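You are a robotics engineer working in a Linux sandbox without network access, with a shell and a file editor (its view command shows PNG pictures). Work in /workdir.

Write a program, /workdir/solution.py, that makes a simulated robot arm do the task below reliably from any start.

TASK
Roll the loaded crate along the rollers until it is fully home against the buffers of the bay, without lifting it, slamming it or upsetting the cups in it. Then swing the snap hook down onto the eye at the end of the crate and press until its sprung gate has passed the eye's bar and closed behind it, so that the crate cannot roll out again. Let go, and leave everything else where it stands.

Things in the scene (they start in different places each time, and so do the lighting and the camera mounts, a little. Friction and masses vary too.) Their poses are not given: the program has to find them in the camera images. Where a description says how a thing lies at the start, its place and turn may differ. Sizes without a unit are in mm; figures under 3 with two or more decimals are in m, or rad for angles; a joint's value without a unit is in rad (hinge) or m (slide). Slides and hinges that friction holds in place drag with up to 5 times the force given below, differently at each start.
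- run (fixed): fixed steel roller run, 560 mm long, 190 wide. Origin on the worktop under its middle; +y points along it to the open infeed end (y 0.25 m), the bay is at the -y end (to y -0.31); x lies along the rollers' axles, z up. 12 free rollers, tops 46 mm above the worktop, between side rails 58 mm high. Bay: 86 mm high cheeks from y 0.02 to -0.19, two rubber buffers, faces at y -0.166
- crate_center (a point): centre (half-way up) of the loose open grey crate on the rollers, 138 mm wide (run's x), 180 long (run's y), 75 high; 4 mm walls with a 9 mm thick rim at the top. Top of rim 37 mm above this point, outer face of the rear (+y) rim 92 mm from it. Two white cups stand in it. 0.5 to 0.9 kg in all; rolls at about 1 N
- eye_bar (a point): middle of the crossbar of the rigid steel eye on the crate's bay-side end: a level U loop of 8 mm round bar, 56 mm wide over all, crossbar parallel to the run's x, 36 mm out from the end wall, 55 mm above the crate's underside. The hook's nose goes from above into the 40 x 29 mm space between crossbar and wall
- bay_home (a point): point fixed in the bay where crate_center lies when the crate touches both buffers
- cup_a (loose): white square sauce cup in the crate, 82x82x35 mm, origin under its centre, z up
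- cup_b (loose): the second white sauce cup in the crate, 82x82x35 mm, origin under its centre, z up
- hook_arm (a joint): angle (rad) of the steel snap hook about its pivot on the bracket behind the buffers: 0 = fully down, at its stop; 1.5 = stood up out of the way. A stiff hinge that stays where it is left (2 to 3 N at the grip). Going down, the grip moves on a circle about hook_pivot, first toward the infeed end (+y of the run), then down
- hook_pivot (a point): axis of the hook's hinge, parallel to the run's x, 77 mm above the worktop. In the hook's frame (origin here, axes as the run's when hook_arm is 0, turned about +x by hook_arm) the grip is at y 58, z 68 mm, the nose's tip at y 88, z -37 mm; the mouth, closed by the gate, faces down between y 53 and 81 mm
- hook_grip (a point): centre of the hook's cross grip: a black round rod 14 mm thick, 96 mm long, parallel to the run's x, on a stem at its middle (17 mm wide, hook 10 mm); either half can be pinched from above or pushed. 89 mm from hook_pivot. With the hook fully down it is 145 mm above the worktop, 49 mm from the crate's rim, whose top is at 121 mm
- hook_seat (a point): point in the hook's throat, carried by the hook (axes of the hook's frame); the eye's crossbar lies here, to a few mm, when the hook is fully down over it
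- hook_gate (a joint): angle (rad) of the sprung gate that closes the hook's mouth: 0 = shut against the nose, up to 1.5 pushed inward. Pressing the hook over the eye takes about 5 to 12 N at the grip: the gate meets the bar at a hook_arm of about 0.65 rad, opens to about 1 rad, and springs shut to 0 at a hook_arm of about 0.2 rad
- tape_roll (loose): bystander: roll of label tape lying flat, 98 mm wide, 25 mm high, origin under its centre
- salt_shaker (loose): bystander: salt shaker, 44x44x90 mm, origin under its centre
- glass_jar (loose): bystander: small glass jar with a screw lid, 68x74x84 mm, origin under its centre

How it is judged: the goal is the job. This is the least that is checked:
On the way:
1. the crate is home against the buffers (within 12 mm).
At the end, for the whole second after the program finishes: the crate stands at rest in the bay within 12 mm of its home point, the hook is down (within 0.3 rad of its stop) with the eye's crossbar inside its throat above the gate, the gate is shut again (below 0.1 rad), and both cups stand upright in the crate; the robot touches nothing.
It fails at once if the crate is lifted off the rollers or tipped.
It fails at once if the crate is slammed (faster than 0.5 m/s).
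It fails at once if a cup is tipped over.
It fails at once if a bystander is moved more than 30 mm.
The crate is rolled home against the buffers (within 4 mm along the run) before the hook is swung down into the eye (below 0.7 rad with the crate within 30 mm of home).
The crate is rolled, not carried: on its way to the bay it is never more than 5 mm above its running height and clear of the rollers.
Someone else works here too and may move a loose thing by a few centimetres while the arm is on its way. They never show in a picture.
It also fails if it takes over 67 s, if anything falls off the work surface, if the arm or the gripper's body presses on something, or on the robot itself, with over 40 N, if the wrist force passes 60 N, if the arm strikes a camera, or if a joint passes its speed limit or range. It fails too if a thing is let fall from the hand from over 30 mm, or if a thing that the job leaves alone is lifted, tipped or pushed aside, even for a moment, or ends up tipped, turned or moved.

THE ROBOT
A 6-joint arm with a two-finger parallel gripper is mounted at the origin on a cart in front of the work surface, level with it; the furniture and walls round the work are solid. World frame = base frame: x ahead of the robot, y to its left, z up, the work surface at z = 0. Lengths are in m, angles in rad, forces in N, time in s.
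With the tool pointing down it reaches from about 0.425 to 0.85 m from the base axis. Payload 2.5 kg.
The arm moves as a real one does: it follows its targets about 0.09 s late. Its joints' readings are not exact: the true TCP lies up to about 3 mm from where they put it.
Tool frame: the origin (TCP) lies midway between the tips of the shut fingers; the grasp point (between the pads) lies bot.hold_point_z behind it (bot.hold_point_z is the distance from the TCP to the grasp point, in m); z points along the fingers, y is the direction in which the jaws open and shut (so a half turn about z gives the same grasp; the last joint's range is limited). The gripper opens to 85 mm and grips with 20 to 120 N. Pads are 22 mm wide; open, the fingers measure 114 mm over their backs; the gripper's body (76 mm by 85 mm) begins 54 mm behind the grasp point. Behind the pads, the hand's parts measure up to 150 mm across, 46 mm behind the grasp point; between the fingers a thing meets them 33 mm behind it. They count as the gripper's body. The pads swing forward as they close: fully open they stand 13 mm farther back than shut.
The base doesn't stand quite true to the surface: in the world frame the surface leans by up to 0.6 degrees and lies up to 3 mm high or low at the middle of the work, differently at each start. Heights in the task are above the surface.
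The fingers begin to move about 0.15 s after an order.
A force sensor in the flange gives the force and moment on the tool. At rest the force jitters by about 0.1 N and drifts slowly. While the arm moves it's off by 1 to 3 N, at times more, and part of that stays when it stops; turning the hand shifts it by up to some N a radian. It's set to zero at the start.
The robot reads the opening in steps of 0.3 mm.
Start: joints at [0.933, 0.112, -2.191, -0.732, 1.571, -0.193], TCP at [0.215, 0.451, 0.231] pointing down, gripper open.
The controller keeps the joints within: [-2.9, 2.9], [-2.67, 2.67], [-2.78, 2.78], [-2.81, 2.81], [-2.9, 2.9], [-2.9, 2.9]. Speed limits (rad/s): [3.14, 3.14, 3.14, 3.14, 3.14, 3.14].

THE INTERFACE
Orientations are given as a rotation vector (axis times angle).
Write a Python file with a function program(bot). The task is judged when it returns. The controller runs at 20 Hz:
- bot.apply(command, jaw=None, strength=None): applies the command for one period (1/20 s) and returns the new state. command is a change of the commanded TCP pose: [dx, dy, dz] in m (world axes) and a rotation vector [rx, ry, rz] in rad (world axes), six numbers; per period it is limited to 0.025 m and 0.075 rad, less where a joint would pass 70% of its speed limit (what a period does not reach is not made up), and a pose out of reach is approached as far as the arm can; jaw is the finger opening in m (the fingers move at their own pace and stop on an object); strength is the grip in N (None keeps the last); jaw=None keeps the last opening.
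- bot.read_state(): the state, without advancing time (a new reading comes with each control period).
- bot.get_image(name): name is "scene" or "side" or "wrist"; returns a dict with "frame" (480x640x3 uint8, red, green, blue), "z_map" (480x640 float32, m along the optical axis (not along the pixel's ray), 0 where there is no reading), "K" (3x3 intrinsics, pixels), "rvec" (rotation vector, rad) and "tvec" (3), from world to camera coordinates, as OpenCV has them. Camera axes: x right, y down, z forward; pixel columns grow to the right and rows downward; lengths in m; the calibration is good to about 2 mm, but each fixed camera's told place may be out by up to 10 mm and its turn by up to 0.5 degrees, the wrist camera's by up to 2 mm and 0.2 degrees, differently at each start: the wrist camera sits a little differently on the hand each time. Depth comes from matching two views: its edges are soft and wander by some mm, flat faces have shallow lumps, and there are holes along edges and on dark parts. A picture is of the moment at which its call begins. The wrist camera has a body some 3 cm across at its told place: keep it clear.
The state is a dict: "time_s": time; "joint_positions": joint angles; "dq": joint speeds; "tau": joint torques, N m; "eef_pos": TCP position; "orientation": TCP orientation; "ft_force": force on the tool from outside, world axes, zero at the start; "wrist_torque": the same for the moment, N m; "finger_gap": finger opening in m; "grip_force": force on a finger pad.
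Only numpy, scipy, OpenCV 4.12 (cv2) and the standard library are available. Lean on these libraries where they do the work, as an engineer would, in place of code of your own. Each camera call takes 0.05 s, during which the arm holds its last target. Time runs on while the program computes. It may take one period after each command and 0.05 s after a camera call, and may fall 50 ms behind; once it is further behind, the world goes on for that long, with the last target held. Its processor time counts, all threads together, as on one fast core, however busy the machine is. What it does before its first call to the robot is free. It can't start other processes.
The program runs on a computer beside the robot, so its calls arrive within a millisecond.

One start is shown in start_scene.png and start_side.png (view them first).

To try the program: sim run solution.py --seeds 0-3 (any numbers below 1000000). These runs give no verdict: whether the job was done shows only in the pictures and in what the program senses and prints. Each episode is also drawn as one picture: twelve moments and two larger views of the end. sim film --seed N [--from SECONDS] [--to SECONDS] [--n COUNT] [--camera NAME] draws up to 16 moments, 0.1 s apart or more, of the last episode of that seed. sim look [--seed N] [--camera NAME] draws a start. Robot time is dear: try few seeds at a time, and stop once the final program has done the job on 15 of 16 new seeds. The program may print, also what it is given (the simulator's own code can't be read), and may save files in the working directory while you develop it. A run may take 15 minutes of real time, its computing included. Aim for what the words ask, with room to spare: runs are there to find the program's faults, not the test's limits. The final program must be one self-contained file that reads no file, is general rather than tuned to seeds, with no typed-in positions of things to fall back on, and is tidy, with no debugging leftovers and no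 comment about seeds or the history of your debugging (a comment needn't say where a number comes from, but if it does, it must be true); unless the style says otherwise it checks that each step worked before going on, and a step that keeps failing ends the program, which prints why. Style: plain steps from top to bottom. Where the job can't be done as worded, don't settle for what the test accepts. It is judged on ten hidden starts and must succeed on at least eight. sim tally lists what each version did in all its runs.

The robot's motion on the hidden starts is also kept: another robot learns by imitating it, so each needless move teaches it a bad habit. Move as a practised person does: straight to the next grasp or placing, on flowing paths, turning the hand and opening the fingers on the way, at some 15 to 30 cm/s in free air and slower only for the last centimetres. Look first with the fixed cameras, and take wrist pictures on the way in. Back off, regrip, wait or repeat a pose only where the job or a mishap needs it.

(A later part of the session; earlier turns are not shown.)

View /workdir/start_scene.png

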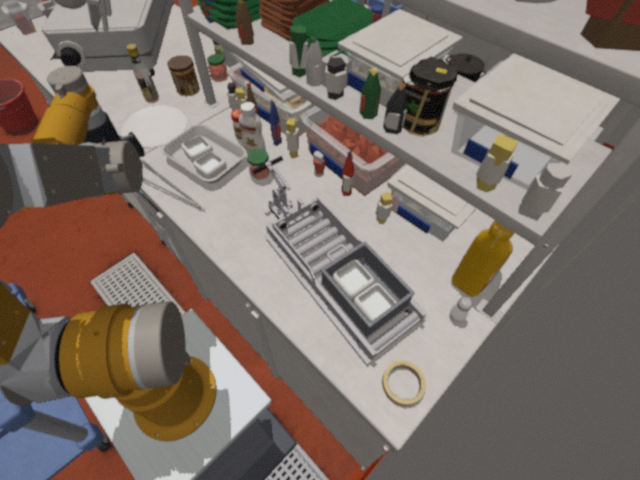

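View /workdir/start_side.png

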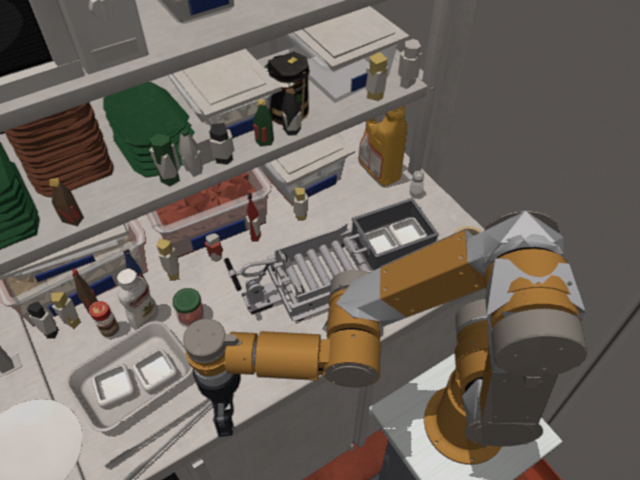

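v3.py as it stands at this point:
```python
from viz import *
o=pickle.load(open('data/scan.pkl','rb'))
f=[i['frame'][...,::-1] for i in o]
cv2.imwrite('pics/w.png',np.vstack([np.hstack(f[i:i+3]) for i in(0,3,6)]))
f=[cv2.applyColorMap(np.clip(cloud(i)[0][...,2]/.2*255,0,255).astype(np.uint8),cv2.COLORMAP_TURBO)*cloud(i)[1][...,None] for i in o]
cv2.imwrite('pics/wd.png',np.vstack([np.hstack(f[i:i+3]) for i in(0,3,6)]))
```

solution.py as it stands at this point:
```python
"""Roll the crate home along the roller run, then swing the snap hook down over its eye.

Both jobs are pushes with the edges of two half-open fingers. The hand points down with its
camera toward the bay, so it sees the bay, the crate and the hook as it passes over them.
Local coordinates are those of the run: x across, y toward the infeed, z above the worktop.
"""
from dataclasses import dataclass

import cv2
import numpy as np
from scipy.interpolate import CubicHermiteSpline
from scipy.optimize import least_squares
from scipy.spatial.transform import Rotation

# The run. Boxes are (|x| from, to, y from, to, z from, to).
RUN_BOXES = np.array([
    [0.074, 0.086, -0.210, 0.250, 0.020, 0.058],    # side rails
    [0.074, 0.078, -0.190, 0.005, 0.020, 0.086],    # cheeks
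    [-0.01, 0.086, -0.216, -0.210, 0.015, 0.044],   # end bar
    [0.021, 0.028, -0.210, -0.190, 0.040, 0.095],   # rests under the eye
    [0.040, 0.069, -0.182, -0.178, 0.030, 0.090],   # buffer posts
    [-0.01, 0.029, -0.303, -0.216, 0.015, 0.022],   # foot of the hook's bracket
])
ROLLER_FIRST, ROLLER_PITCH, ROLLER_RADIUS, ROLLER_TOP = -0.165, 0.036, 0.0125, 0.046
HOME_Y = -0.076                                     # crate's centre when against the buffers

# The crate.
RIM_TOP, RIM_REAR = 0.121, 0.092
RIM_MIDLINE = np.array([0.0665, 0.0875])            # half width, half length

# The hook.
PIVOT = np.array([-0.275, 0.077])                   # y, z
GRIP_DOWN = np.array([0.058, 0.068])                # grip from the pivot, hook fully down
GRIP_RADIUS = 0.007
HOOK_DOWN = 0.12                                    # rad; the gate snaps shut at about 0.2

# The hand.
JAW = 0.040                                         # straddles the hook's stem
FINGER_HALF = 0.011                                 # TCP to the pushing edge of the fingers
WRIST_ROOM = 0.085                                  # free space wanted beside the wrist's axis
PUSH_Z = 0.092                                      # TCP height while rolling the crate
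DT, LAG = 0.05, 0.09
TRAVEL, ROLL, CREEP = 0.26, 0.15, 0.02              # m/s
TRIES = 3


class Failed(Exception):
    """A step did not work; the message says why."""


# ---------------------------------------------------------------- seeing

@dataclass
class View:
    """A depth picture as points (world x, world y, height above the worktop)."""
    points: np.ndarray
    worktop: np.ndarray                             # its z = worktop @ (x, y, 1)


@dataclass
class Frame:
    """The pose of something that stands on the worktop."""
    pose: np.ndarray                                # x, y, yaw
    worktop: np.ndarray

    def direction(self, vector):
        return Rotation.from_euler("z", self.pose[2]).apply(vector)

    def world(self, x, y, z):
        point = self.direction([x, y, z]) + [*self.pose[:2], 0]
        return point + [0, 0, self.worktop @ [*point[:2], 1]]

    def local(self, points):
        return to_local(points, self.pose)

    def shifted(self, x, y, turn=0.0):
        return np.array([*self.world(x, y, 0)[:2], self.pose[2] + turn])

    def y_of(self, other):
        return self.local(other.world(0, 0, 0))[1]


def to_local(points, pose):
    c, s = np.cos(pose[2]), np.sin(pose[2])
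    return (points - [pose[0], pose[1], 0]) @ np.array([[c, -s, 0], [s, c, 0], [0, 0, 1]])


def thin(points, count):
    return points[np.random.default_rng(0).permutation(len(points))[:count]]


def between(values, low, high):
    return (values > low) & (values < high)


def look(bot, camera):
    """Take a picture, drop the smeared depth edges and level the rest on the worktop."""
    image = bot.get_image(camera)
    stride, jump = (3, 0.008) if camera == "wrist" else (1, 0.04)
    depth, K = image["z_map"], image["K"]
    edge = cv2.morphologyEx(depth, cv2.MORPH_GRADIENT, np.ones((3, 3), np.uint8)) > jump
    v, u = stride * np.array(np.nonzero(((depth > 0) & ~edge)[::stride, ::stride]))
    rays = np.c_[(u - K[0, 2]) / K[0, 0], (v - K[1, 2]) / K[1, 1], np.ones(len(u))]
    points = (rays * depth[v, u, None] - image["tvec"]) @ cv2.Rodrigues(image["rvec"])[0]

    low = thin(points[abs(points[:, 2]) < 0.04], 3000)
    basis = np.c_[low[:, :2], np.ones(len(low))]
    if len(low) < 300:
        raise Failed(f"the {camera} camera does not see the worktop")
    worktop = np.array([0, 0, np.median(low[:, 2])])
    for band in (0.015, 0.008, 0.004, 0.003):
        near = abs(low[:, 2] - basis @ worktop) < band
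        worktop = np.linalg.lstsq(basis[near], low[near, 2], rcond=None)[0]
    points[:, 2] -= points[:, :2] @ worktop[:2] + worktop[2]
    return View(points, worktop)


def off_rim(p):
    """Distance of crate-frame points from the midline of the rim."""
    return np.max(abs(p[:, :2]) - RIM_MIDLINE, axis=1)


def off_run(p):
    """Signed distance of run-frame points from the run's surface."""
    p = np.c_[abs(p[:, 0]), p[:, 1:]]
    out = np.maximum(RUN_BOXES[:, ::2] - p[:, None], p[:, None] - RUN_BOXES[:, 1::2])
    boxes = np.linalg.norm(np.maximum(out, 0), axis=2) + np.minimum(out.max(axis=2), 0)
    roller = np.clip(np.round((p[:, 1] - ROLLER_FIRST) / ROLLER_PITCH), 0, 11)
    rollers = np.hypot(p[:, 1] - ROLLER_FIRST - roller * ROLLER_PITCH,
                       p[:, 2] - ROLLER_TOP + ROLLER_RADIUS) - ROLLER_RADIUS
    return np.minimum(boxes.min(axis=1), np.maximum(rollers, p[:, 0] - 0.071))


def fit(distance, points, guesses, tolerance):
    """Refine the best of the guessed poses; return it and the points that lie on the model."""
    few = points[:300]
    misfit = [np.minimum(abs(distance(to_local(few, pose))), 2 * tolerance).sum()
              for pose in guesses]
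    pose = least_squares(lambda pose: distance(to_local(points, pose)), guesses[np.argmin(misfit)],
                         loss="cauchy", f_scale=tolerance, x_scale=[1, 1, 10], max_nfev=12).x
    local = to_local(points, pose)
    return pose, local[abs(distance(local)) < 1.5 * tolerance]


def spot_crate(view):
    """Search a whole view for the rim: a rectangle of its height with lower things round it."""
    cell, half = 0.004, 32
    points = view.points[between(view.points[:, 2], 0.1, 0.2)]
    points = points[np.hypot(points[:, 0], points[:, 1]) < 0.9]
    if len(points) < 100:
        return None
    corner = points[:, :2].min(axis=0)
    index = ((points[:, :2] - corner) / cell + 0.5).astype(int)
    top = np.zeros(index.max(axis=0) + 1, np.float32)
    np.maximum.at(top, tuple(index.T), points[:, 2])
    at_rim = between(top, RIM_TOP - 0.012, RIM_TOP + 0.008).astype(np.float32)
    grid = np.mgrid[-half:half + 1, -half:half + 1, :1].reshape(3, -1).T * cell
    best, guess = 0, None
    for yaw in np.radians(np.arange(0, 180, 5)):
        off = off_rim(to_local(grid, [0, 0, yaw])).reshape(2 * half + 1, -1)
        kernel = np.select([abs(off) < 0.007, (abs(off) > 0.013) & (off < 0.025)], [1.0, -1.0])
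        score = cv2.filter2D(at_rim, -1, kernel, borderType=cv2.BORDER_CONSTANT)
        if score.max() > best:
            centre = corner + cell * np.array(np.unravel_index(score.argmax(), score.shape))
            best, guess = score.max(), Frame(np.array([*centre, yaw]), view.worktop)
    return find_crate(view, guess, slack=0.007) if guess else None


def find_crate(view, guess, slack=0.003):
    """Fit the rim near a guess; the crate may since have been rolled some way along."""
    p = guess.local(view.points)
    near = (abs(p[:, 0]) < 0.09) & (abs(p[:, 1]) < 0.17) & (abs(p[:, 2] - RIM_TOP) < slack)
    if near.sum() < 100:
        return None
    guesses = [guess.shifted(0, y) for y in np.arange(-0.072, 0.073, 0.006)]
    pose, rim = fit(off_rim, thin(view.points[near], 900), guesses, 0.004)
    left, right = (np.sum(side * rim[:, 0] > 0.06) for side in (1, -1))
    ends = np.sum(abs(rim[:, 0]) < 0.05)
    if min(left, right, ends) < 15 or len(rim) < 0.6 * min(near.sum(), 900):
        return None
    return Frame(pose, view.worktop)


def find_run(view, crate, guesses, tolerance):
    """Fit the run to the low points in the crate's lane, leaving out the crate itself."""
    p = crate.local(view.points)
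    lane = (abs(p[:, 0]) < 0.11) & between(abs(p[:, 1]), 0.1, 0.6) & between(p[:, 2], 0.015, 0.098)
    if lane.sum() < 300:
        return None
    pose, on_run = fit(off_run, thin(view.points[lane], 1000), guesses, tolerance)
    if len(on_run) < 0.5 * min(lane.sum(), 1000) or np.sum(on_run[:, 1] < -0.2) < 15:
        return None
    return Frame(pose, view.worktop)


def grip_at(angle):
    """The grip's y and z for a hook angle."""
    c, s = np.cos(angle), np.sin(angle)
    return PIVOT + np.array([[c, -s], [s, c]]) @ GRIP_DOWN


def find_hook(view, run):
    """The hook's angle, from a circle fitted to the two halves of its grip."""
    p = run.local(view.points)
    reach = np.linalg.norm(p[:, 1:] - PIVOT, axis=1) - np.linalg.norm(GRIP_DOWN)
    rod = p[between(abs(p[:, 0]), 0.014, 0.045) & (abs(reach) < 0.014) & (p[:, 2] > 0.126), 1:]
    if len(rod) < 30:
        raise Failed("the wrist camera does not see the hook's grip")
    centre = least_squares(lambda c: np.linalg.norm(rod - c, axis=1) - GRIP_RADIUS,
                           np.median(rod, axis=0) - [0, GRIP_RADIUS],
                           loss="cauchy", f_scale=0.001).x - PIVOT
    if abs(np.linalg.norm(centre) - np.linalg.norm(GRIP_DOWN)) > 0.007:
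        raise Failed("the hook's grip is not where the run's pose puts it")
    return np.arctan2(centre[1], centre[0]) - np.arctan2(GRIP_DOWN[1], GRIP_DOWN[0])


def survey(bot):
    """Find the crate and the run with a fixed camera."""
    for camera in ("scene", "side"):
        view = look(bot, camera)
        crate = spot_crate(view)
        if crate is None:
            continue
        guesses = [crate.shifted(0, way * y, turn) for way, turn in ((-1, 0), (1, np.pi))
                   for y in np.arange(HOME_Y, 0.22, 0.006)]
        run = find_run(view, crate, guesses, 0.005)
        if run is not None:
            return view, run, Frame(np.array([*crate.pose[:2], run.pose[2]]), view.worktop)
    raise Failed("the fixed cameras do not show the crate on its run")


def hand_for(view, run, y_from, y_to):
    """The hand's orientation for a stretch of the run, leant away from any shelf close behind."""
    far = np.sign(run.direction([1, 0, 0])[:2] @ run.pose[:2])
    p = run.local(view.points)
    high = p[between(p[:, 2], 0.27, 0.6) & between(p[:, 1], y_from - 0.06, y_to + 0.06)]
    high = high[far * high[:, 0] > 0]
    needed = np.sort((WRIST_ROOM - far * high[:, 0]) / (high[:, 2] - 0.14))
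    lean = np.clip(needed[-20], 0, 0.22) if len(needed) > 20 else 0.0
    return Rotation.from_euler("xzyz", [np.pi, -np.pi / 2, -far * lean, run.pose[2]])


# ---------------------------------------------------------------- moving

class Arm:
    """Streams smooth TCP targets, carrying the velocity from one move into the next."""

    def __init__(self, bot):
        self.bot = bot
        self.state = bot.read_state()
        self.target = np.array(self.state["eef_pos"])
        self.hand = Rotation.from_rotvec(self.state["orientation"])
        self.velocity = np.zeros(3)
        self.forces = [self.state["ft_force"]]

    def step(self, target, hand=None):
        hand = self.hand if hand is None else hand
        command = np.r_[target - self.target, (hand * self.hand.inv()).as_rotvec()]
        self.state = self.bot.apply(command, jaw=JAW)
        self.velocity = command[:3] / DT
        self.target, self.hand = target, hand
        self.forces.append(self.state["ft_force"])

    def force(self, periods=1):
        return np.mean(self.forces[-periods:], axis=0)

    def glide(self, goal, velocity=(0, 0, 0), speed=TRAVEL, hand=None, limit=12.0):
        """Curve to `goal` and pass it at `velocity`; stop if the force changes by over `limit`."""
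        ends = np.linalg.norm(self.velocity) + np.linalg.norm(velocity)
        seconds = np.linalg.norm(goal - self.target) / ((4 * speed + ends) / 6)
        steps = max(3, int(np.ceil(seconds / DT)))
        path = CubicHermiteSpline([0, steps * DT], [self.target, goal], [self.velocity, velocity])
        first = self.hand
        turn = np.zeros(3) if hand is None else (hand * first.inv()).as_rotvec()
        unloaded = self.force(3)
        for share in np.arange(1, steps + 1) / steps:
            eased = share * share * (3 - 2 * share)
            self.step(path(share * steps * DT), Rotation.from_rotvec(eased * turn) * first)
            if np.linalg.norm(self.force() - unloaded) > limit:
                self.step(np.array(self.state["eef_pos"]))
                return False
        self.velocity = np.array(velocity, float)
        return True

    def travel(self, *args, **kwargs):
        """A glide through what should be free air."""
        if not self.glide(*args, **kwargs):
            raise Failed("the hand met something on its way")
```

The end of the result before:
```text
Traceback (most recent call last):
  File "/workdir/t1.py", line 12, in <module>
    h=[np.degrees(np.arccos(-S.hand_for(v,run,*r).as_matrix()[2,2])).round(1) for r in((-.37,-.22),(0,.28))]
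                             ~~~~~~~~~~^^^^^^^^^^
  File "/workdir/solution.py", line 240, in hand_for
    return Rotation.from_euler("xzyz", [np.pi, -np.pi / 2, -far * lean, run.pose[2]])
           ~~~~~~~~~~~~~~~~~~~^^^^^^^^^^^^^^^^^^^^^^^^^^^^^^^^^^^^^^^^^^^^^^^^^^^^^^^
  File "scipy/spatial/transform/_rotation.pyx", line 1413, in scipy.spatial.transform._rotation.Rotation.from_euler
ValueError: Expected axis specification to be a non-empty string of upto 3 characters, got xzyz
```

```bash
cd /workdir; python3 - <<'E'
s=open('solution.py').read()
s=s.replace('''    return Rotation.from_euler("xzyz", [np.pi, -np.pi / 2, -far * lean, run.pose[2]])''','''    upright = Rotation.from_euler("xz", [np.pi, -np.pi / 2])
    return Rotation.from_euler("yz", [-far * lean, run.pose[2]]) * upright''')
open('solution.py','w').write(s)
E
OMP_NUM_THREADS=1 OPENBLAS_NUM_THREADS=1 python3 t1.py
```

```text
0 scene [ 0.55  -0.037  2.996] [0.001 0.145 0.005] [0.599 0.3   0.011] [np.float64(3.4), np.float64(nan)] 0.31
0 side [ 0.549 -0.033  3.   ] [ 0.001  0.139 -0.016] [ 0.597  0.304 -0.011] [np.float64(3.7), np.float64(0.0)] 0.3
1 scene [ 0.519 -0.029  3.276] [-0.     0.1   -0.007] [ 0.473  0.308 -0.005] [np.float64(0.0), np.float64(0.0)] 0.28
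1 side the fixed cameras do not show the crate on its run
2 scene [0.55  0.006 3.027] [ 0.002  0.129 -0.007] [0.589 0.344 0.   ] [np.float64(1.1), np.float64(0.0)] 0.28
2 side [0.57  0.018 3.031] [ 0.003  0.134 -0.005] [0.607 0.355 0.001] [np.float64(2.2), np.float64(0.0)] 0.29
3 scene [0.494 0.058 3.171] [ 0.002  0.1   -0.003] [ 0.484  0.398 -0.004] [np.float64(0.0), np.float64(0.0)] 0.27
3 side [0.493 0.053 3.15 ] [-0.001  0.095  0.007] [0.49  0.393 0.007] [np.float64(0.0), np.float64(0.0)] 0.29
4 scene [ 0.538 -0.071  3.02 ] [0.002 0.096 0.005] [0.58  0.266 0.004] [np.float64(0.0), np.float64(0.0)] 0.29
4 side [ 0.545 -0.074  3.036] [ 0.002  0.091 -0.011] [ 0.581  0.264 -0.009] [np.float64(0.0), np.float64(0.0)] 0.31
5 scene [0.494 0.035 3.078] [0.001 0.097 0.001] [0.516 0.374 0.004] [np.float64(0.0), np.float64(0.0)] 0.3
5 side the fixed cameras do not show the crate on its run
6 scene [ 0.485 -0.021  3.112] [0.    0.118 0.008] [0.495 0.319 0.009] [np.float64(nan), np.float64(nan)] 0.28
6 side [ 0.484 -0.021  3.102] [0.002 0.112 0.013] [0.497 0.319 0.014] [np.float64(0.0), np.float64(0.0)] 0.28
7 scene [ 0.541 -0.047  3.058] [ 0.001  0.142 -0.006] [ 0.57   0.291 -0.001] [np.float64(0.0), np.float64(0.0)] 0.23
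7 side [ 0.546 -0.045  3.054] [-0.     0.136  0.001] [0.575 0.294 0.006] [np.float64(0.0), np.float64(0.0)] 0.25
[[ 0.14  0.99  0.06]
 [ 0.99 -0.14 -0.01]
 [ 0.    0.06 -1.  ]]
None None 1.339184428100264 [0.008 0.06  0.001]
[ 0.558  -0.0387  3.0096] None 1.3431798510040212 [0.006 0.049 0.001]
[ 0.5572 -0.0391  3.0113] None None [0.005 0.044 0.001]
None [ 0.5382 -0.1777  3.0088] None [0.006 0.051 0.007]
None [ 0.5357 -0.1782  3.0008] None [0.005 0.049 0.013]
None [ 0.535  -0.1779  3.0112] None [0.007 0.003 0.011]
None [ 0.5342 -0.1784  3.013 ] None [0.007 0.061 0.013]
0.04 [-0.054  0.075] [-0.031  0.021]
0.08 [-0.069  0.054] [-0.031  0.027]
0.12 [-0.069  0.016] [-0.039  0.062]
0.16 [-0.043  0.024] [-0.041  0.019]
0.2 [-0.077  0.054] [-0.039  0.038]
0.24 [-0.096  0.032] [-0.04   0.054]
0.28 [-0.09   0.023] [-0.038  0.062]
0.2 [-0.054  0.042] [-0.05   0.069]
0.24 [-0.079  0.039] [-0.04   0.064]
0.28 [-0.032  0.013] [-0.017  0.027]
/workdir/t1.py:12: RuntimeWarning: invalid value encountered in arccos
  h=[np.degrees(np.arccos(-S.hand_for(v,run,*r).as_matrix()[2,2])).round(1) for r in((-.37,-.22),(0,.28))]
```

```bash
cd /workdir; python3 - <<'E'
s=open('solution.py').read()
a=s.index('def off_run');b=s.index('def fit(')
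s=s[:a]+'''def off_run(p):
    """Signed distance of run-frame points from the run's surface."""
    x, y, z = abs(p[:, 0]), p[:, 1], p[:, 2]
    x0, x1, y0, y1, z0, z1 = RUN_BOXES.T[:, :, None]
    boxes = np.max([x0 - x, x - x1, y0 - y, y - y1, z0 - z, z - z1], axis=0).min(axis=0)
    roller = np.clip(np.round((y - ROLLER_FIRST) / ROLLER_PITCH), 0, 11)
    rollers = np.hypot(y - ROLLER_FIRST - roller * ROLLER_PITCH,
                       z - ROLLER_TOP + ROLLER_RADIUS) - ROLLER_RADIUS
    return np.minimum(boxes, np.maximum(rollers, x - 0.071))


'''+s[b:]
s=s.replace('''        return Rotation.from_euler("z", self.pose[2]).apply(vector)''','''        return to_local(np.asarray(vector, float), [0, 0, -self.pose[2]])''')
s+='''

# ---------------------------------------------------------------- the job

def measure_bay(bot, arm, run, crate, hand):
    """Pass over the bay on the way to the crate and take the run's exact pose."""
    arm.travel(run.world(0, -0.16, 0.24), run.direction([0, TRAVEL, 0]), hand=hand)
    guesses = [run.shifted(x, y) for x in np.arange(-0.018, 0.019, 0.006)
               for y in np.arange(-0.024, 0.025, 0.006)]
    measured = find_run(look(bot, "wrist"), crate, guesses, 0.002)
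    if measured is None:
        raise Failed("the wrist camera does not see the bay")
    return measured


def measure_crate(bot, run, crate_y):
    """The crate's place along the run, from a wrist picture."""
    crate = find_crate(look(bot, "wrist"), Frame(run.shifted(0, crate_y), run.worktop))
    if crate is None:
        raise Failed("the wrist camera does not see the crate")
    return run.y_of(crate)


def get_behind_crate(bot, arm, run, crate_y, hand):
    """Pass over the crate and lower the fingers behind it, following it if it has been moved."""
    arm.travel(run.world(0, crate_y + 0.04, 0.21), run.direction([0, 0.2, -0.06]), hand=hand)
    crate_y = measure_crate(bot, run, crate_y)
    for _ in range(TRIES):
        planned = crate_y
        arm.travel(run.world(0, planned + TOUCH + 0.02, 0.145), [0, 0, -0.07], speed=0.16)
        crate_y = measure_crate(bot, run, planned)
        if crate_y > planned + 0.01:
            arm.travel(arm.target + [0, 0, 0.01], run.direction([0, 0.05, 0.03]), speed=0.06)
        elif arm.glide(run.world(0, crate_y + TOUCH + 0.006, PUSH_Z), run.direction([0, -0.04, 0]),
                       speed=0.09, limit=6.0):
            return crate_y
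        else:
            arm.travel(run.world(0, planned + TOUCH, 0.19), speed=0.12, limit=40.0)
            crate_y = measure_crate(bot, run, planned)
    raise Failed("could not get the fingers down behind the crate")


def roll_home(arm, run, crate_y):
    """Meet the crate gently, roll it to the bay and creep on until the buffers push back."""
    back = run.direction([0, 1, 0])
    braked = HOME_Y + 0.012
    if crate_y - 0.004 > braked + 0.01:
        arm.travel(run.world(0, crate_y + TOUCH - 0.004, PUSH_Z), -0.05 * back, speed=0.045)
        if not arm.glide(run.world(0, braked + TOUCH, PUSH_Z), -CREEP * back, speed=ROLL):
            return
    rolling = arm.force(3)
    while run.local(arm.target)[1] > HOME_Y + TOUCH - 0.012:
        arm.step(arm.target - CREEP * DT * back)
        if (arm.force() - rolling) @ back > 3.5:
            break
    arm.velocity = np.zeros(3)


def swing_hook(arm, run, angle):
    """Push the grip along its arc, over the gate's resistance, until the hook is on its stop."""
    ahead = run.direction([0, 1, 0])
    unloaded = arm.force(3)
    rate, seated = 0.4, None
    while angle > -0.2:
        rate = min(rate + 2.0 * DT, 1.0, max(0.25, 3.0 * (angle - 0.1)))
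        angle -= rate * DT
        arm.step(behind_grip(run, angle))
        push = (unloaded - arm.force()) @ ahead
        if push > 42.0:
            break
        if angle < 0.15:
            seated = push if seated is None else min(seated, push)
            if push > seated + 7.0:
                break
    arm.velocity = np.zeros(3)


def behind_grip(run, angle, gap=0.0):
    """The TCP position that lays the fingers' edges against the back of the grip.

    The fingers rise a little faster than the grip up to the top of its arc and sink a little
    faster after it, so that their friction on it helps the swing.
    """
    y, z = grip_at(angle)
    overlap = np.interp(angle, [0.0, 0.7, 1.5], [0.018, 0.015, 0.026])
    return run.world(0, y - GRIP_RADIUS - FINGER_HALF - gap, z - overlap)


def do_job(bot):
    # Find the run and the crate with a fixed camera.
    view, run, crate = survey(bot)
    crate_y = run.y_of(crate)
    over_hook = hand_for(view, run, -0.37, -0.22)
    over_crate = hand_for(view, run, -0.2, crate_y + TOUCH)
    arm = Arm(bot)

    # Measure the bay on the way in.
    rough, run = run, measure_bay(bot, arm, run, crate, over_crate)
    truing = Rotation.from_euler("z", run.pose[2] - rough.pose[2])
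    over_hook, over_crate = truing * over_hook, truing * over_crate

    # Roll the crate home; check it on the way to the hook.
    for _ in range(TRIES):
        crate_y = get_behind_crate(bot, arm, run, crate_y, over_crate)
        roll_home(arm, run, crate_y)
        stopped = run.local(arm.target)[1]
        arm.travel(run.world(0, stopped + 0.012, 0.145), [0, 0, 0.14], speed=0.1, limit=25.0)
        arm.travel(run.world(0, -0.13, 0.225), run.direction([0, -0.22, 0]), hand=over_hook)
        crate_y = measure_crate(bot, run, stopped - TOUCH)
        print(f"crate {1000 * (crate_y - HOME_Y):+.1f} mm from home")
        if abs(crate_y - HOME_Y) < 0.003:
            break
    else:
        raise Failed("the crate does not stay home against the buffers")

    # Swing the hook down; lift the hand off it and check.
    arm.travel(run.world(0, -0.31, 0.215), run.direction([0, -0.16, -0.02]))
    angle = find_hook(look(bot, "wrist"), run)
    for _ in range(TRIES):
        y, z = grip_at(angle)
        arm.travel(run.world(0, y - 0.035, z + 0.025), [0, 0, -0.08], speed=0.12)
        arm.travel(behind_grip(run, angle, gap=0.004), run.direction([0, 0.03, 0]), speed=0.08)
        swing_hook(arm, run, angle + 0.04)
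        arm.travel(arm.target + run.direction([0, -0.01, 0.006]), [0, 0, 0.06], speed=0.05,
                   limit=60.0)
        arm.travel(arm.target + [0, 0, 0.09], speed=0.18)
        view = look(bot, "wrist")
        angle = find_hook(view, run)
        crate = find_crate(view, Frame(run.shifted(0, HOME_Y), run.worktop))
        print(f"hook at {angle:.2f} rad", crate and run.y_of(crate) - HOME_Y)
        if angle < HOOK_DOWN:
            return
    raise Failed("the hook does not go down over the eye")


def program(bot):
    try:
        do_job(bot)
        print("done: the crate is home and hooked")
    except Failed as why:
        print("stopped:", why)
'''
s=s.replace('''WRIST_ROOM =''','''TOUCH = RIM_REAR + FINGER_HALF                      # crate's centre to the TCP that pushes it
WRIST_ROOM =''')
open('solution.py','w').write(s)
E
cat > wrap.txt <<'E'

_prog=program
def program(bot):
    import pickle,time,glob
    class W:
        hold_point_z=bot.hold_point_z
        def __init__(s): s.log=[];s.ims=[]
        def read_state(s): return bot.read_state()
        def apply(s,c,**k):
            st=bot.apply(c,**k);s.log.append((np.array(c),st));return st
        def get_image(s,n):
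            st=bot.read_state();im=bot.get_image(n);im['state']=st;im['name']=n;s.ims.append(im);return im
    w=W()
    try:
        _prog(w)
    finally:
        fn='/workdir/data/log%03d.pkl'%len(glob.glob('/workdir/data/log*'))
        pickle.dump((w.log,w.ims),open(fn,'wb'));print(fn)
E
OMP_NUM_THREADS=1 OPENBLAS_NUM_THREADS=1 python3 t1.py 2>&1 | sed -n 20,27p; cat solution.py wrap.txt > dev.py; sim run dev.py --seeds 0
```

```text
 [ 0.99 -0.15 -0.01]
 [-0.    0.06 -1.  ]]
None None 1.3398447887885343 [0.006 0.022 0.001]
[ 0.5578 -0.0388  3.0087] None 1.3440905050629564 [0.005 0.017 0.001]
[ 0.5572 -0.0391  3.0112] None None [0.006 0.017 0.001]
None [ 0.5382 -0.1777  3.0088] None [0.005 0.015 0.007]
None [ 0.5357 -0.1782  3.0008] None [0.005 0.019 0.011]
None [ 0.535  -0.1779  3.0112] None [0.007 0.002 0.007]
seed 0: ran (16.85 s, 0.15 s of it while the program computed)
  peaks (forces smoothed over 0.04 s; joint_speed as a share of its limit): {'wrist_N': 21.42, 'joint_speed': 0.22}
  printed:
    crate -0.9 mm from home
    hook at -0.00 rad None
    done: the crate is home and hooked
    /workdir/data/log000.pkl
seed 0 drawn, picture: /workdir/pics/film_10_0.png
1 run
```

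```bash
cd /workdir; cat > plot.py <<'E'
import sys,pickle,numpy as np,cv2
def panel(t,Y,lo,hi,step,name,marks,H=230,W=1500):
    im=np.full((H,W,3),255,np.uint8);X=lambda t:(np.asarray(t)/T*(W-1)).astype(int);V=lambda y:((hi-np.asarray(y))/(hi-lo)*(H-1)).astype(int)
    for s in range(int(T)+1): cv2.line(im,(int(X(s)),0),(int(X(s)),H),(225,)*3);cv2.putText(im,str(s),(int(X(s)),H-3),0,.35,0)
    for y in np.arange(lo,hi,step): cv2.line(im,(0,int(V(y))),(W,int(V(y))),(225,)*3);cv2.putText(im,'%g'%round(y,3),(0,int(V(y))),0,.35,0)
    for m in marks: cv2.line(im,(int(X(m)),0),(int(X(m)),20),(255,0,255),2)
    for y,c in zip(Y,[(0,0,255),(0,150,0),(255,0,0),(0,0,0)]): cv2.polylines(im,[np.c_[X(t),V(y)].astype(np.int32)],False,c,1,cv2.LINE_AA)
    cv2.putText(im,name,(60,14),0,.5,0);return im
log,ims=pickle.load(open(sys.argv[1],'rb'))
t=np.array([s['time_s'] for c,s in log]);T=t[-1];P=np.array([s['eef_pos'] for c,s in log]);F=np.array([s['ft_force'] for c,s in log]);C=np.cumsum([c[:3] for c,s in log],0)+ims[0]['state']['eef_pos']
m=[i['state']['time_s'] for i in ims]
v=np.r_[0,np.linalg.norm(np.diff(P,axis=0),axis=1)/np.diff(t)]
Cl=np.array([np.interp(t-.065,t,C[:,k]) for k in range(3)])
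path=np.full((330,1500,3),255,np.uint8)
for Q,c in((C,(0,0,255)),(P,(0,0,0))): cv2.polylines(path,[np.c_[(.5-Q[:,1])*1700,(.27-Q[:,2])*1700].astype(np.int32)],False,c,1,cv2.LINE_AA)
cv2.imwrite('pics/plot.png',np.vstack([panel(t,F.T,-30,15,5,'F xyz',m,330),panel(t,[v],0,.4,.05,'speed',m),panel(t,(P.T-Cl)*1000,-10,10,2,'err mm',m),path]))
f=[i['frame'][...,::-1] for i in ims if i['name']=='wrist'];f+=[f[0]*0]*(-len(f)%3)
cv2.imwrite('pics/w.png',cv2.resize(np.vstack([np.hstack(f[i:i+3]) for i in range(0,len(f),3)]),None,fx=.75,fy=.75))
print(np.round(t[np.where(np.diff(t)>.06)[0]],2),np.diff(t)[np.diff(t)>.06].round(2))
E
python3 plot.py data/log000.pkl
```

View /workdir/pics/plot.png

View /workdir/pics/w.png

View /workdir/pics/film_10_0.png

```text
[ 2.45  3.9   4.65  9.65 10.5 ] [0.1 0.1 0.1 0.1 0.1]
```

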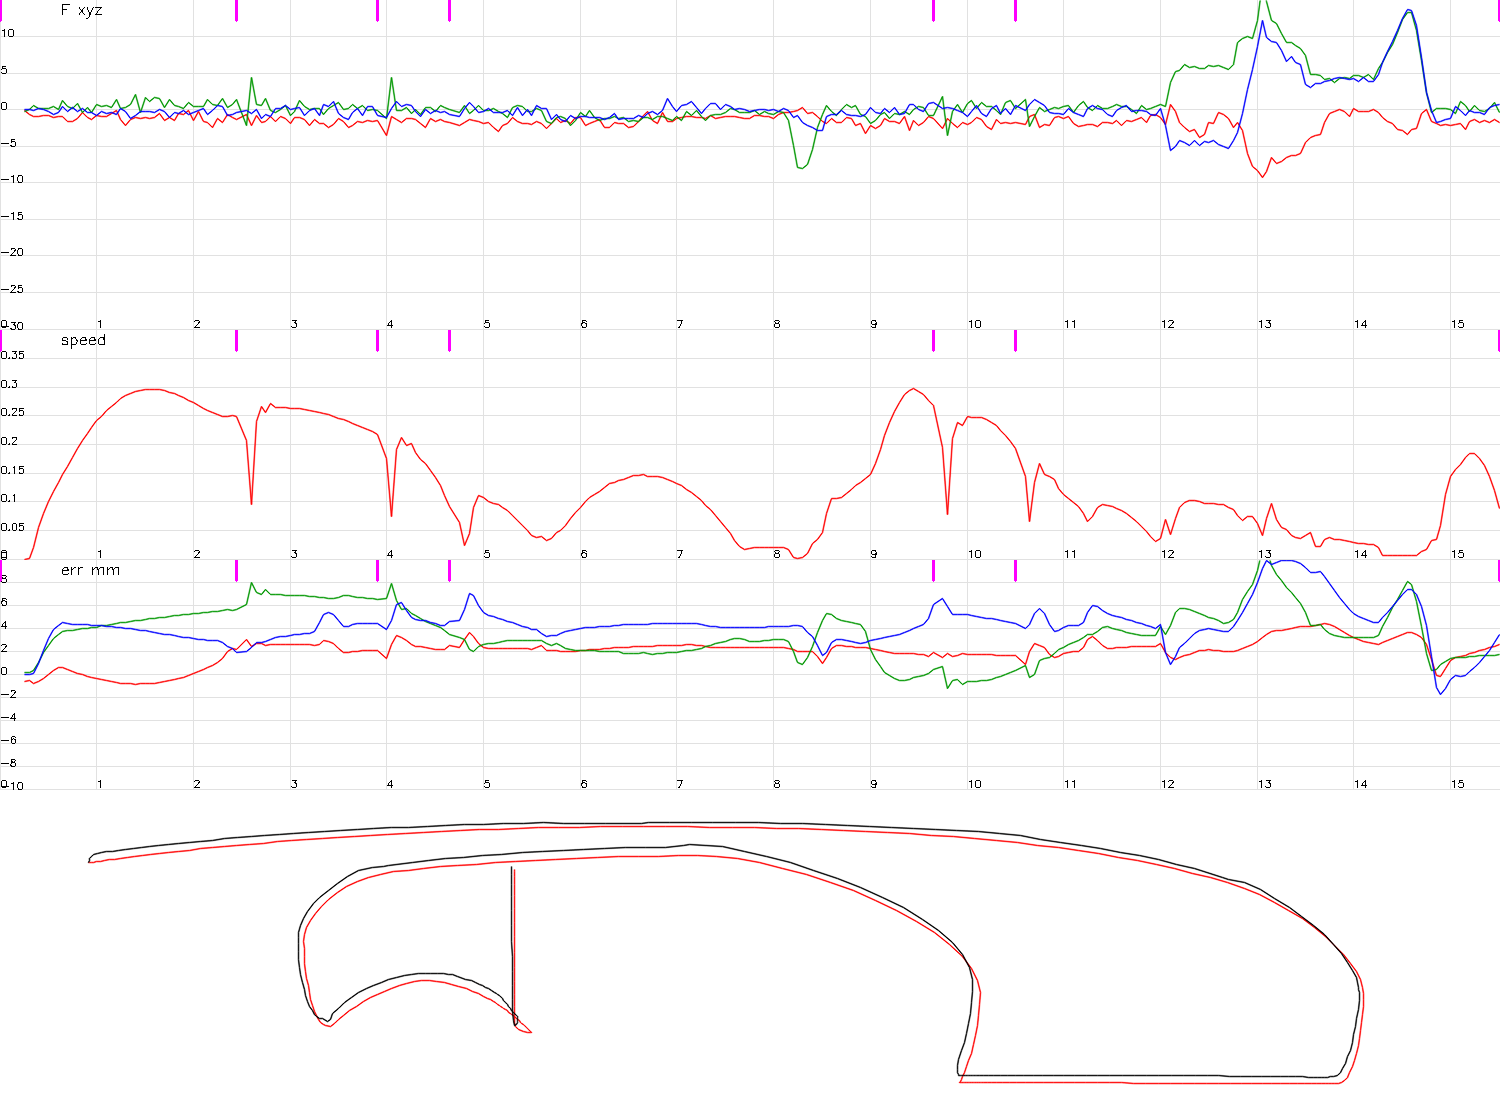

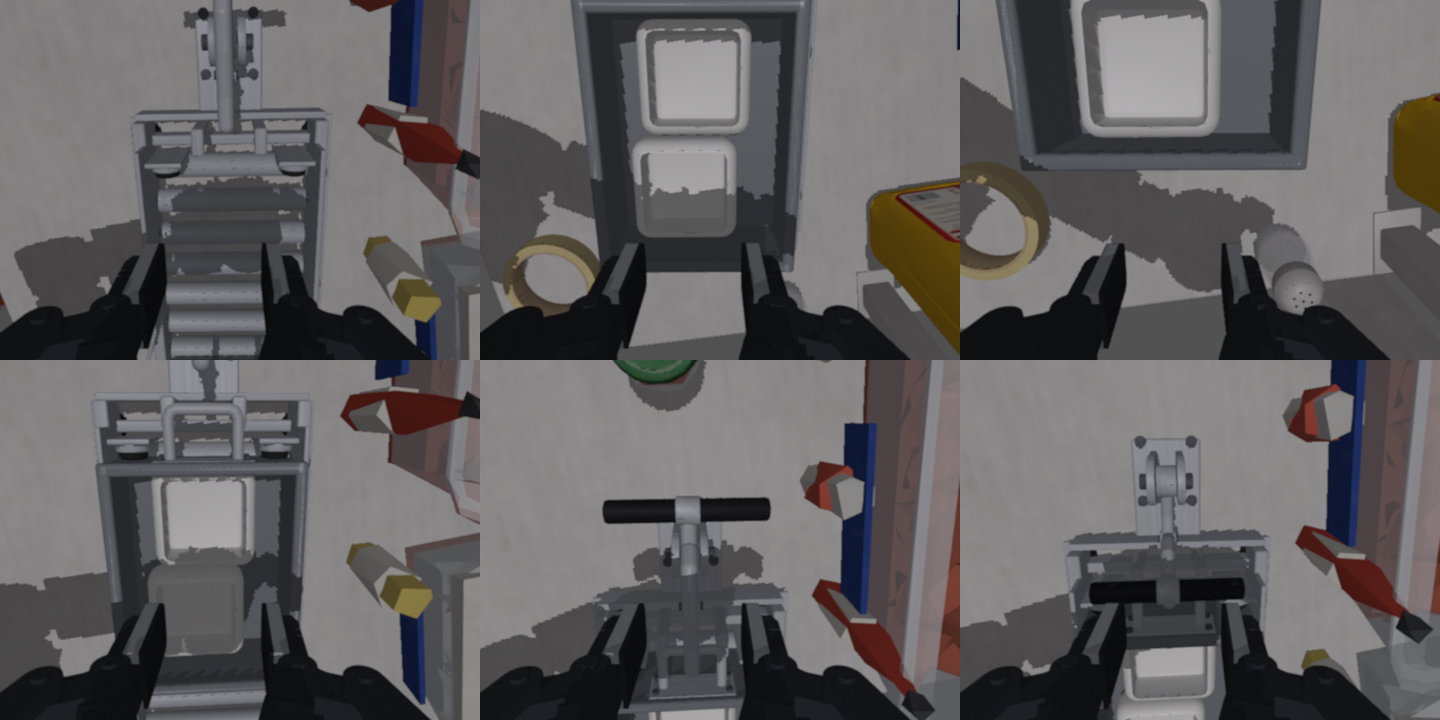

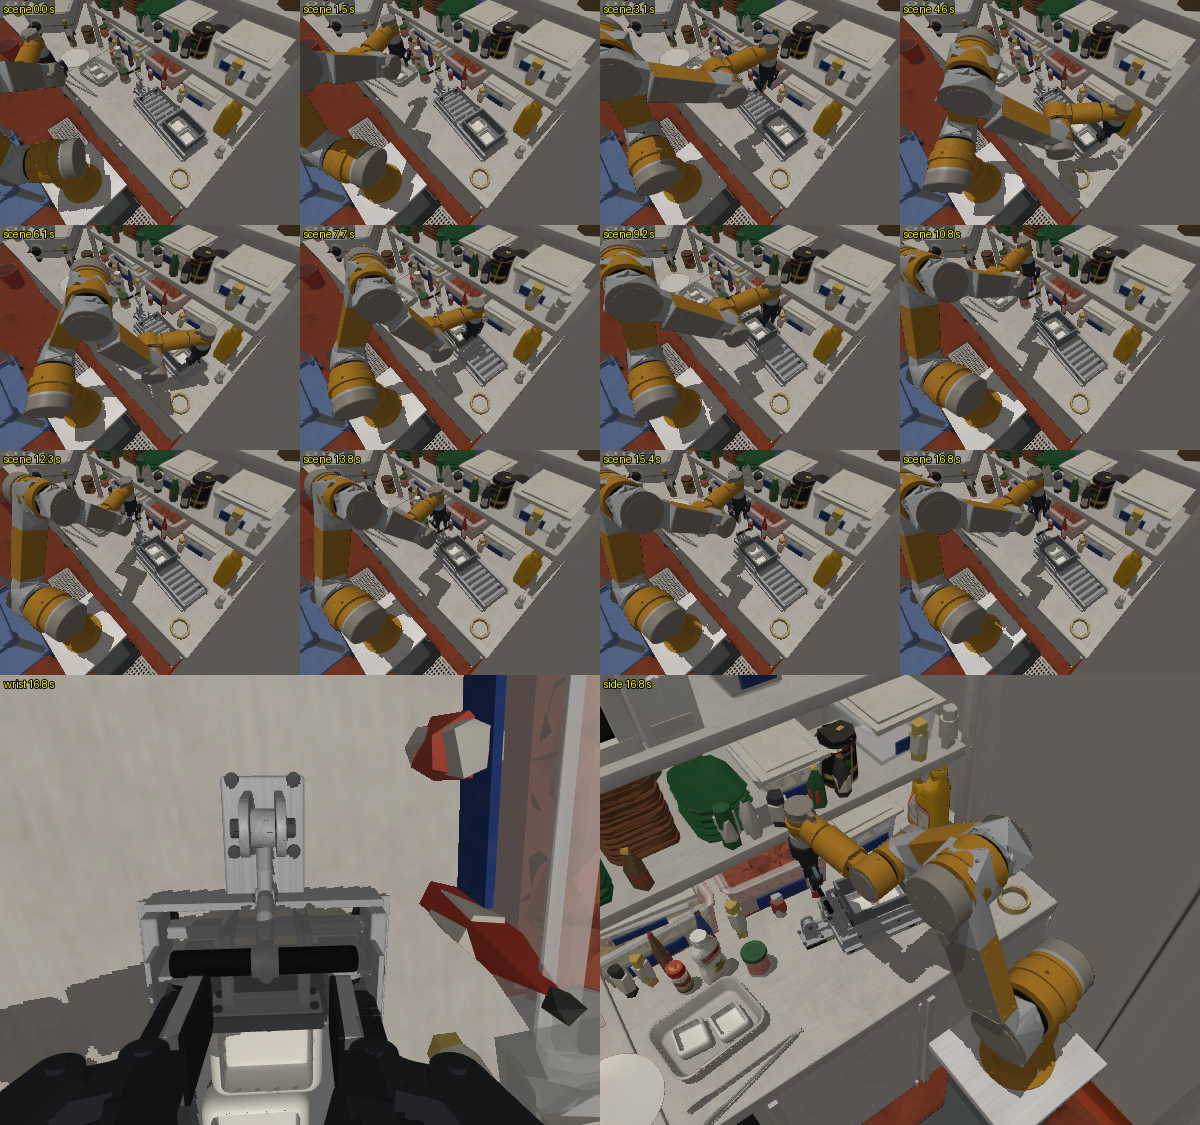

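```bash
cd /workdir; python3 - <<'E'
s=open('solution.py').read()
s=s.replace("PUSH_Z = 0.092                                      # TCP height while rolling the crate","PUSH_Z = 0.099                                      # below the rim, above every bystander")
s=s.replace("DT, LAG = 0.05, 0.09","DT, LAG = 0.05, 0.08                                # s")
s=s.replace('''def grip_at(angle):''','''def short_of_home(view, run):
    """How far the crate stands from the buffers, by its front rim; inf if that is not in view."""
    p = run.local(view.points)
    front = HOME_Y - RIM_MIDLINE[1]
    rim = p[between(abs(p[:, 0]), 0.01, 0.05) & between(p[:, 1], front - 0.02, front + 0.08)
            & (abs(p[:, 2] - RIM_TOP) < 0.003)]
    return np.median(rim[:, 1]) - front if len(rim) > 15 else np.inf


def grip_at(angle):''')
a=s.index('    def force(self')
s=s[:a]+'''    def position(self):
        return np.array(self.state["eef_pos"])

    def force(self, periods=1):
        return np.mean(self.forces[-periods:], axis=0)

    def true_up(self):
        """Re-read where the targets stand. The resting arm sags a few mm below its target;
        in steady motion it only trails it."""
        self.target = self.position() + LAG * self.velocity
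        self.hand = Rotation.from_rotvec(self.state["orientation"])

    def glide(self, goal, velocity=(0, 0, 0), speed=TRAVEL, hand=None, limit=15.0):
        """Curve to `goal` and pass it at `velocity`; stop if the force changes by over `limit`."""
        ends = np.linalg.norm(self.velocity) + np.linalg.norm(velocity)
        seconds = np.linalg.norm(goal - self.target) / ((4 * speed + ends) / 6)
        steps = max(3, int(np.ceil(seconds / DT)))
        path = CubicHermiteSpline([0, steps * DT], [self.target, goal], [self.velocity, velocity])
        first = self.hand
        turn = np.zeros(3) if hand is None else (hand * first.inv()).as_rotvec()
        unloaded = self.force(3)
        for share in np.arange(1, steps + 1) / steps:
            eased = share * share * (3 - 2 * share)
            self.step(path(share * steps * DT), Rotation.from_rotvec(eased * turn) * first)
            if np.linalg.norm(self.force() - unloaded) > limit:
                self.step(self.position())
                self.velocity = np.zeros(3)
                return False
        self.velocity = np.array(velocity, float)
        return True

    def travel(self, *args, **kwargs):
        """A glide through what should be free air."""
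        if not self.glide(*args, **kwargs):
            raise Failed("the hand met something on its way")

    def let_go(self, away):
        """Ease off what the fingers were pushing and curve upward, without dragging on it."""
        self.velocity = np.zeros(3)
        self.glide(self.position() + 0.008 * away + [0, 0, 0.006], 0.02 * away + [0, 0, 0.07],
                   speed=0.05, limit=np.inf)
        self.forces = self.forces[-1:]


# ---------------------------------------------------------------- the job

def measure_bay(bot, arm, run, crate, hand):
    """Pass over the bay on the way to the crate and take the run's exact pose."""
    arm.travel(run.world(0, -0.16, 0.24), run.direction([0, TRAVEL, 0]), hand=hand)
    arm.true_up()
    guesses = [run.shifted(x, y) for x in np.arange(-0.024, 0.025, 0.006)
               for y in np.arange(-0.024, 0.025, 0.006)]
    measured = find_run(look(bot, "wrist"), crate, guesses, 0.002)
    if measured is None:
        raise Failed("the wrist camera does not see the bay")
    return measured


def measure_crate(bot, run, crate_y):
    """The crate's place along the run, from a wrist picture."""
    crate = find_crate(look(bot, "wrist"), Frame(run.shifted(0, crate_y), run.worktop))
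    if crate is None:
        raise Failed("the wrist camera does not see the crate")
    return run.y_of(crate)


def get_behind_crate(bot, arm, run, crate_y, hand):
    """Pass over the crate and lower the fingers behind it, following it if it has been moved."""
    arm.travel(run.world(0, crate_y + 0.04, 0.21), run.direction([0, 0.2, -0.06]), hand=hand)
    crate_y = measure_crate(bot, run, crate_y)
    for _ in range(TRIES):
        planned = crate_y
        arm.travel(run.world(0, planned + TOUCH + 0.02, 0.148), [0, 0, -0.08], speed=0.17)
        crate_y = measure_crate(bot, run, planned)
        if crate_y > planned + 0.01:
            arm.travel(arm.target + run.direction([0, 0.01, 0.005]), run.direction([0, 0.06, 0.03]),
                       speed=0.06)
        elif arm.glide(run.world(0, crate_y + TOUCH + 0.006, PUSH_Z), run.direction([0, -0.04, 0]),
                       speed=0.09, limit=8.0):
            return crate_y
        else:
            arm.glide(arm.position() + [0, 0, 0.07], speed=0.12, limit=np.inf)
            crate_y = measure_crate(bot, run, planned)
    raise Failed("could not get the fingers down behind the crate")


def roll_home(arm, run, crate_y):
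    """Meet the crate gently, roll it to the bay and creep on until the buffers push back."""
    back = run.direction([0, 1, 0])
    braked = HOME_Y + 0.01
    if crate_y > braked + 0.015:
        if not (arm.glide(run.world(0, crate_y + TOUCH - 0.004, PUSH_Z), -0.05 * back, speed=0.05)
                and arm.glide(run.world(0, braked + TOUCH, PUSH_Z), -CREEP * back,
                              speed=min(ROLL, 0.4 * np.sqrt(crate_y - braked)))):
            return
    rolling = arm.force(3)
    while run.local(arm.target)[1] > HOME_Y + TOUCH - 0.012:
        arm.step(arm.target - CREEP * DT * back)
        pressed = (arm.force() - rolling) @ back > 3.5
        if pressed and run.local(arm.position())[1] < HOME_Y + TOUCH + 0.005:
            return


def behind_grip(run, angle, gap=0.0):
    """The TCP position that lays the fingers' edges against the back of the grip.

    The fingers rise a little faster than the grip up to the top of its arc and sink a little
    faster after it, so that their friction on it helps the swing.
    """
    y, z = grip_at(angle)
    overlap = np.interp(angle, [0.0, 0.7, 1.5], [0.021, 0.019, 0.028])
    return run.world(0, y - GRIP_RADIUS - FINGER_HALF - gap, z - overlap)


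def swing_hook(arm, run, angle):
    """Push the grip along its arc, through the gate's resistance, until the hook meets its stop."""
    unloaded = arm.force(3)
    past_gate = run.local(behind_grip(run, HOOK_DOWN))[1]
    rate, sliding = 0.4, np.inf
    while angle > -0.4:
        rate = min(rate + 2.0 * DT, 1.0, max(0.3, 3.0 * angle - 0.1))
        angle -= rate * DT
        arm.step(behind_grip(run, angle))
        push = np.linalg.norm(arm.force() - unloaded)
        if run.local(arm.position())[1] > past_gate:
            sliding = min(sliding, push)
        if push > min(sliding + 6.0, 45.0):
            return


def do_job(bot):
    # Find the run and the crate with a fixed camera.
    view, run, crate = survey(bot)
    crate_y = run.y_of(crate)
    over_hook = hand_for(view, run, -0.37, -0.22)
    over_crate = hand_for(view, run, -0.2, crate_y + TOUCH)
    arm = Arm(bot)

    # Measure the bay on the way in.
    rough, run = run, measure_bay(bot, arm, run, crate, over_crate)
    truing = Rotation.from_euler("z", run.pose[2] - rough.pose[2])
    over_hook, over_crate = truing * over_hook, truing * over_crate
    back = run.direction([0, 1, 0])

    # Roll the crate home, go on to the hook and check from there that the crate stayed home.
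    for _ in range(TRIES):
        crate_y = get_behind_crate(bot, arm, run, crate_y, over_crate)
        roll_home(arm, run, crate_y)
        stopped = run.local(arm.position())[1]
        arm.let_go(back)
        arm.travel(run.world(0, stopped - 0.02, 0.175), -0.16 * back + [0, 0, 0.12], speed=0.17)
        arm.travel(run.world(0, -0.295, 0.22), -0.17 * back + [0, 0, -0.04], hand=over_hook)
        view = look(bot, "wrist")
        short = short_of_home(view, run)
        print(f"crate {1000 * short:+.1f} mm from home")
        if short < 0.003:
            break
        crate_y = HOME_Y + short if np.isfinite(short) else max(stopped - TOUCH, HOME_Y + 0.05)
    else:
        raise Failed("the crate does not stay home against the buffers")

    # Swing the hook down, lift the hand off it and check hook and crate.
    angle = find_hook(view, run)
    for _ in range(TRIES):
        y, z = grip_at(angle)
        arm.travel(run.world(0, y - 0.037, z + 0.022), [0, 0, -0.1], speed=0.15)
        arm.travel(behind_grip(run, angle, gap=0.005), 0.035 * back, speed=0.09)
        swing_hook(arm, run, angle + 0.03)
        arm.let_go(-back)
        arm.travel(arm.target + [0, 0, 0.095], speed=0.18)
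        view = look(bot, "wrist")
        angle, short = find_hook(view, run), short_of_home(view, run)
        print(f"hook at {angle:.2f} rad, crate {1000 * short:+.1f} mm from home")
        if short > 0.01:
            raise Failed("the crate left the bay while the hook was being swung")
        if angle < HOOK_DOWN:
            return
    raise Failed("the hook does not go down over the eye")


def program(bot):
    try:
        do_job(bot)
        print("done: the crate is home and hooked")
    except Failed as why:
        print("stopped:", why)
'''
open('solution.py','w').write(s)
E
sed -i 's/    w=W()/    w=W()\n    global measure_crate,find_hook\n    mc,fh=measure_crate,find_hook\n    def measure_crate(b,r,y):\n        n=mc(b,r,y);print("crate y %.4f -> %.4f"%(y,n));return n\n    def find_hook(v,r):\n        a=fh(v,r);print("angle %.3f"%a,r.pose.round(3));return a/' wrap.txt
cat solution.py wrap.txt > dev.py; sim run dev.py --seeds 1-4
```

```text
seed 1: ran (14.84 s, 0.14 s of it while the program computed)
  peaks (forces smoothed over 0.04 s; joint_speed as a share of its limit): {'wrist_N': 23.81, 'joint_speed': 0.31}
  printed:
    crate y 0.0989 -> 0.0987
    crate y 0.0987 -> 0.0968
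    crate -3.6 mm from home
    angle 1.064 [ 0.515 -0.034  3.286]
    angle 0.003 [ 0.515 -0.034  3.286]
    hook at 0.00 rad, crate -2.3 mm from home
    done: the crate is home and hooked
    /workdir/data/log002.pkl
seed 2: ran (15.99 s, 0.14 s of it while the program computed)
  peaks (forces smoothed over 0.04 s; joint_speed as a share of its limit): {'wrist_N': 16.22, 'joint_speed': 0.23}
  printed:
    crate y 0.1285 -> 0.1271
    crate y 0.1271 -> 0.1252
    crate -2.8 mm from home
    angle 1.387 [ 0.558 -0.008  3.029]
    angle -0.004 [ 0.558 -0.008  3.029]
    hook at -0.00 rad, crate -0.9 mm from home
    done: the crate is home and hooked
    /workdir/data/log004.pkl
seed 3: ran (14.47 s, 0.12 s of it while the program computed)
  peaks (forces smoothed over 0.04 s; joint_speed as a share of its limit): {'wrist_N': 15.76, 'joint_speed': 0.29}
  printed:
    crate y 0.0999 -> 0.0996
    crate y 0.0996 -> 0.0974
    crate -2.8 mm from home
    angle 1.120 [0.496 0.056 3.176]
    angle 0.008 [0.496 0.056 3.176]
    hook at 0.01 rad, crate -1.5 mm from home
    done: the crate is home and hooked
    /workdir/data/log001.pkl
seed 4: ran (15.58 s, 0.13 s of it while the program computed)
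  peaks (forces smoothed over 0.04 s; joint_speed as a share of its limit): {'wrist_N': 14.87, 'joint_speed': 0.23}
  printed:
    crate y 0.0955 -> 0.0943
    crate y 0.0943 -> 0.0924
    crate -3.6 mm from home
    angle 1.399 [ 0.55  -0.076  3.033]
    angle 0.008 [ 0.55  -0.076  3.033]
    hook at 0.01 rad, crate -2.3 mm from home
    done: the crate is home and hooked
    /workdir/data/log003.pkl
seed 1 drawn, picture: /workdir/pics/film_14_1.png
seed 2 drawn, picture: /workdir/pics/film_14_2.png
seed 3 drawn, picture: /workdir/pics/film_14_3.png
seed 4 drawn, picture: /workdir/pics/film_14_4.png
4 run
```

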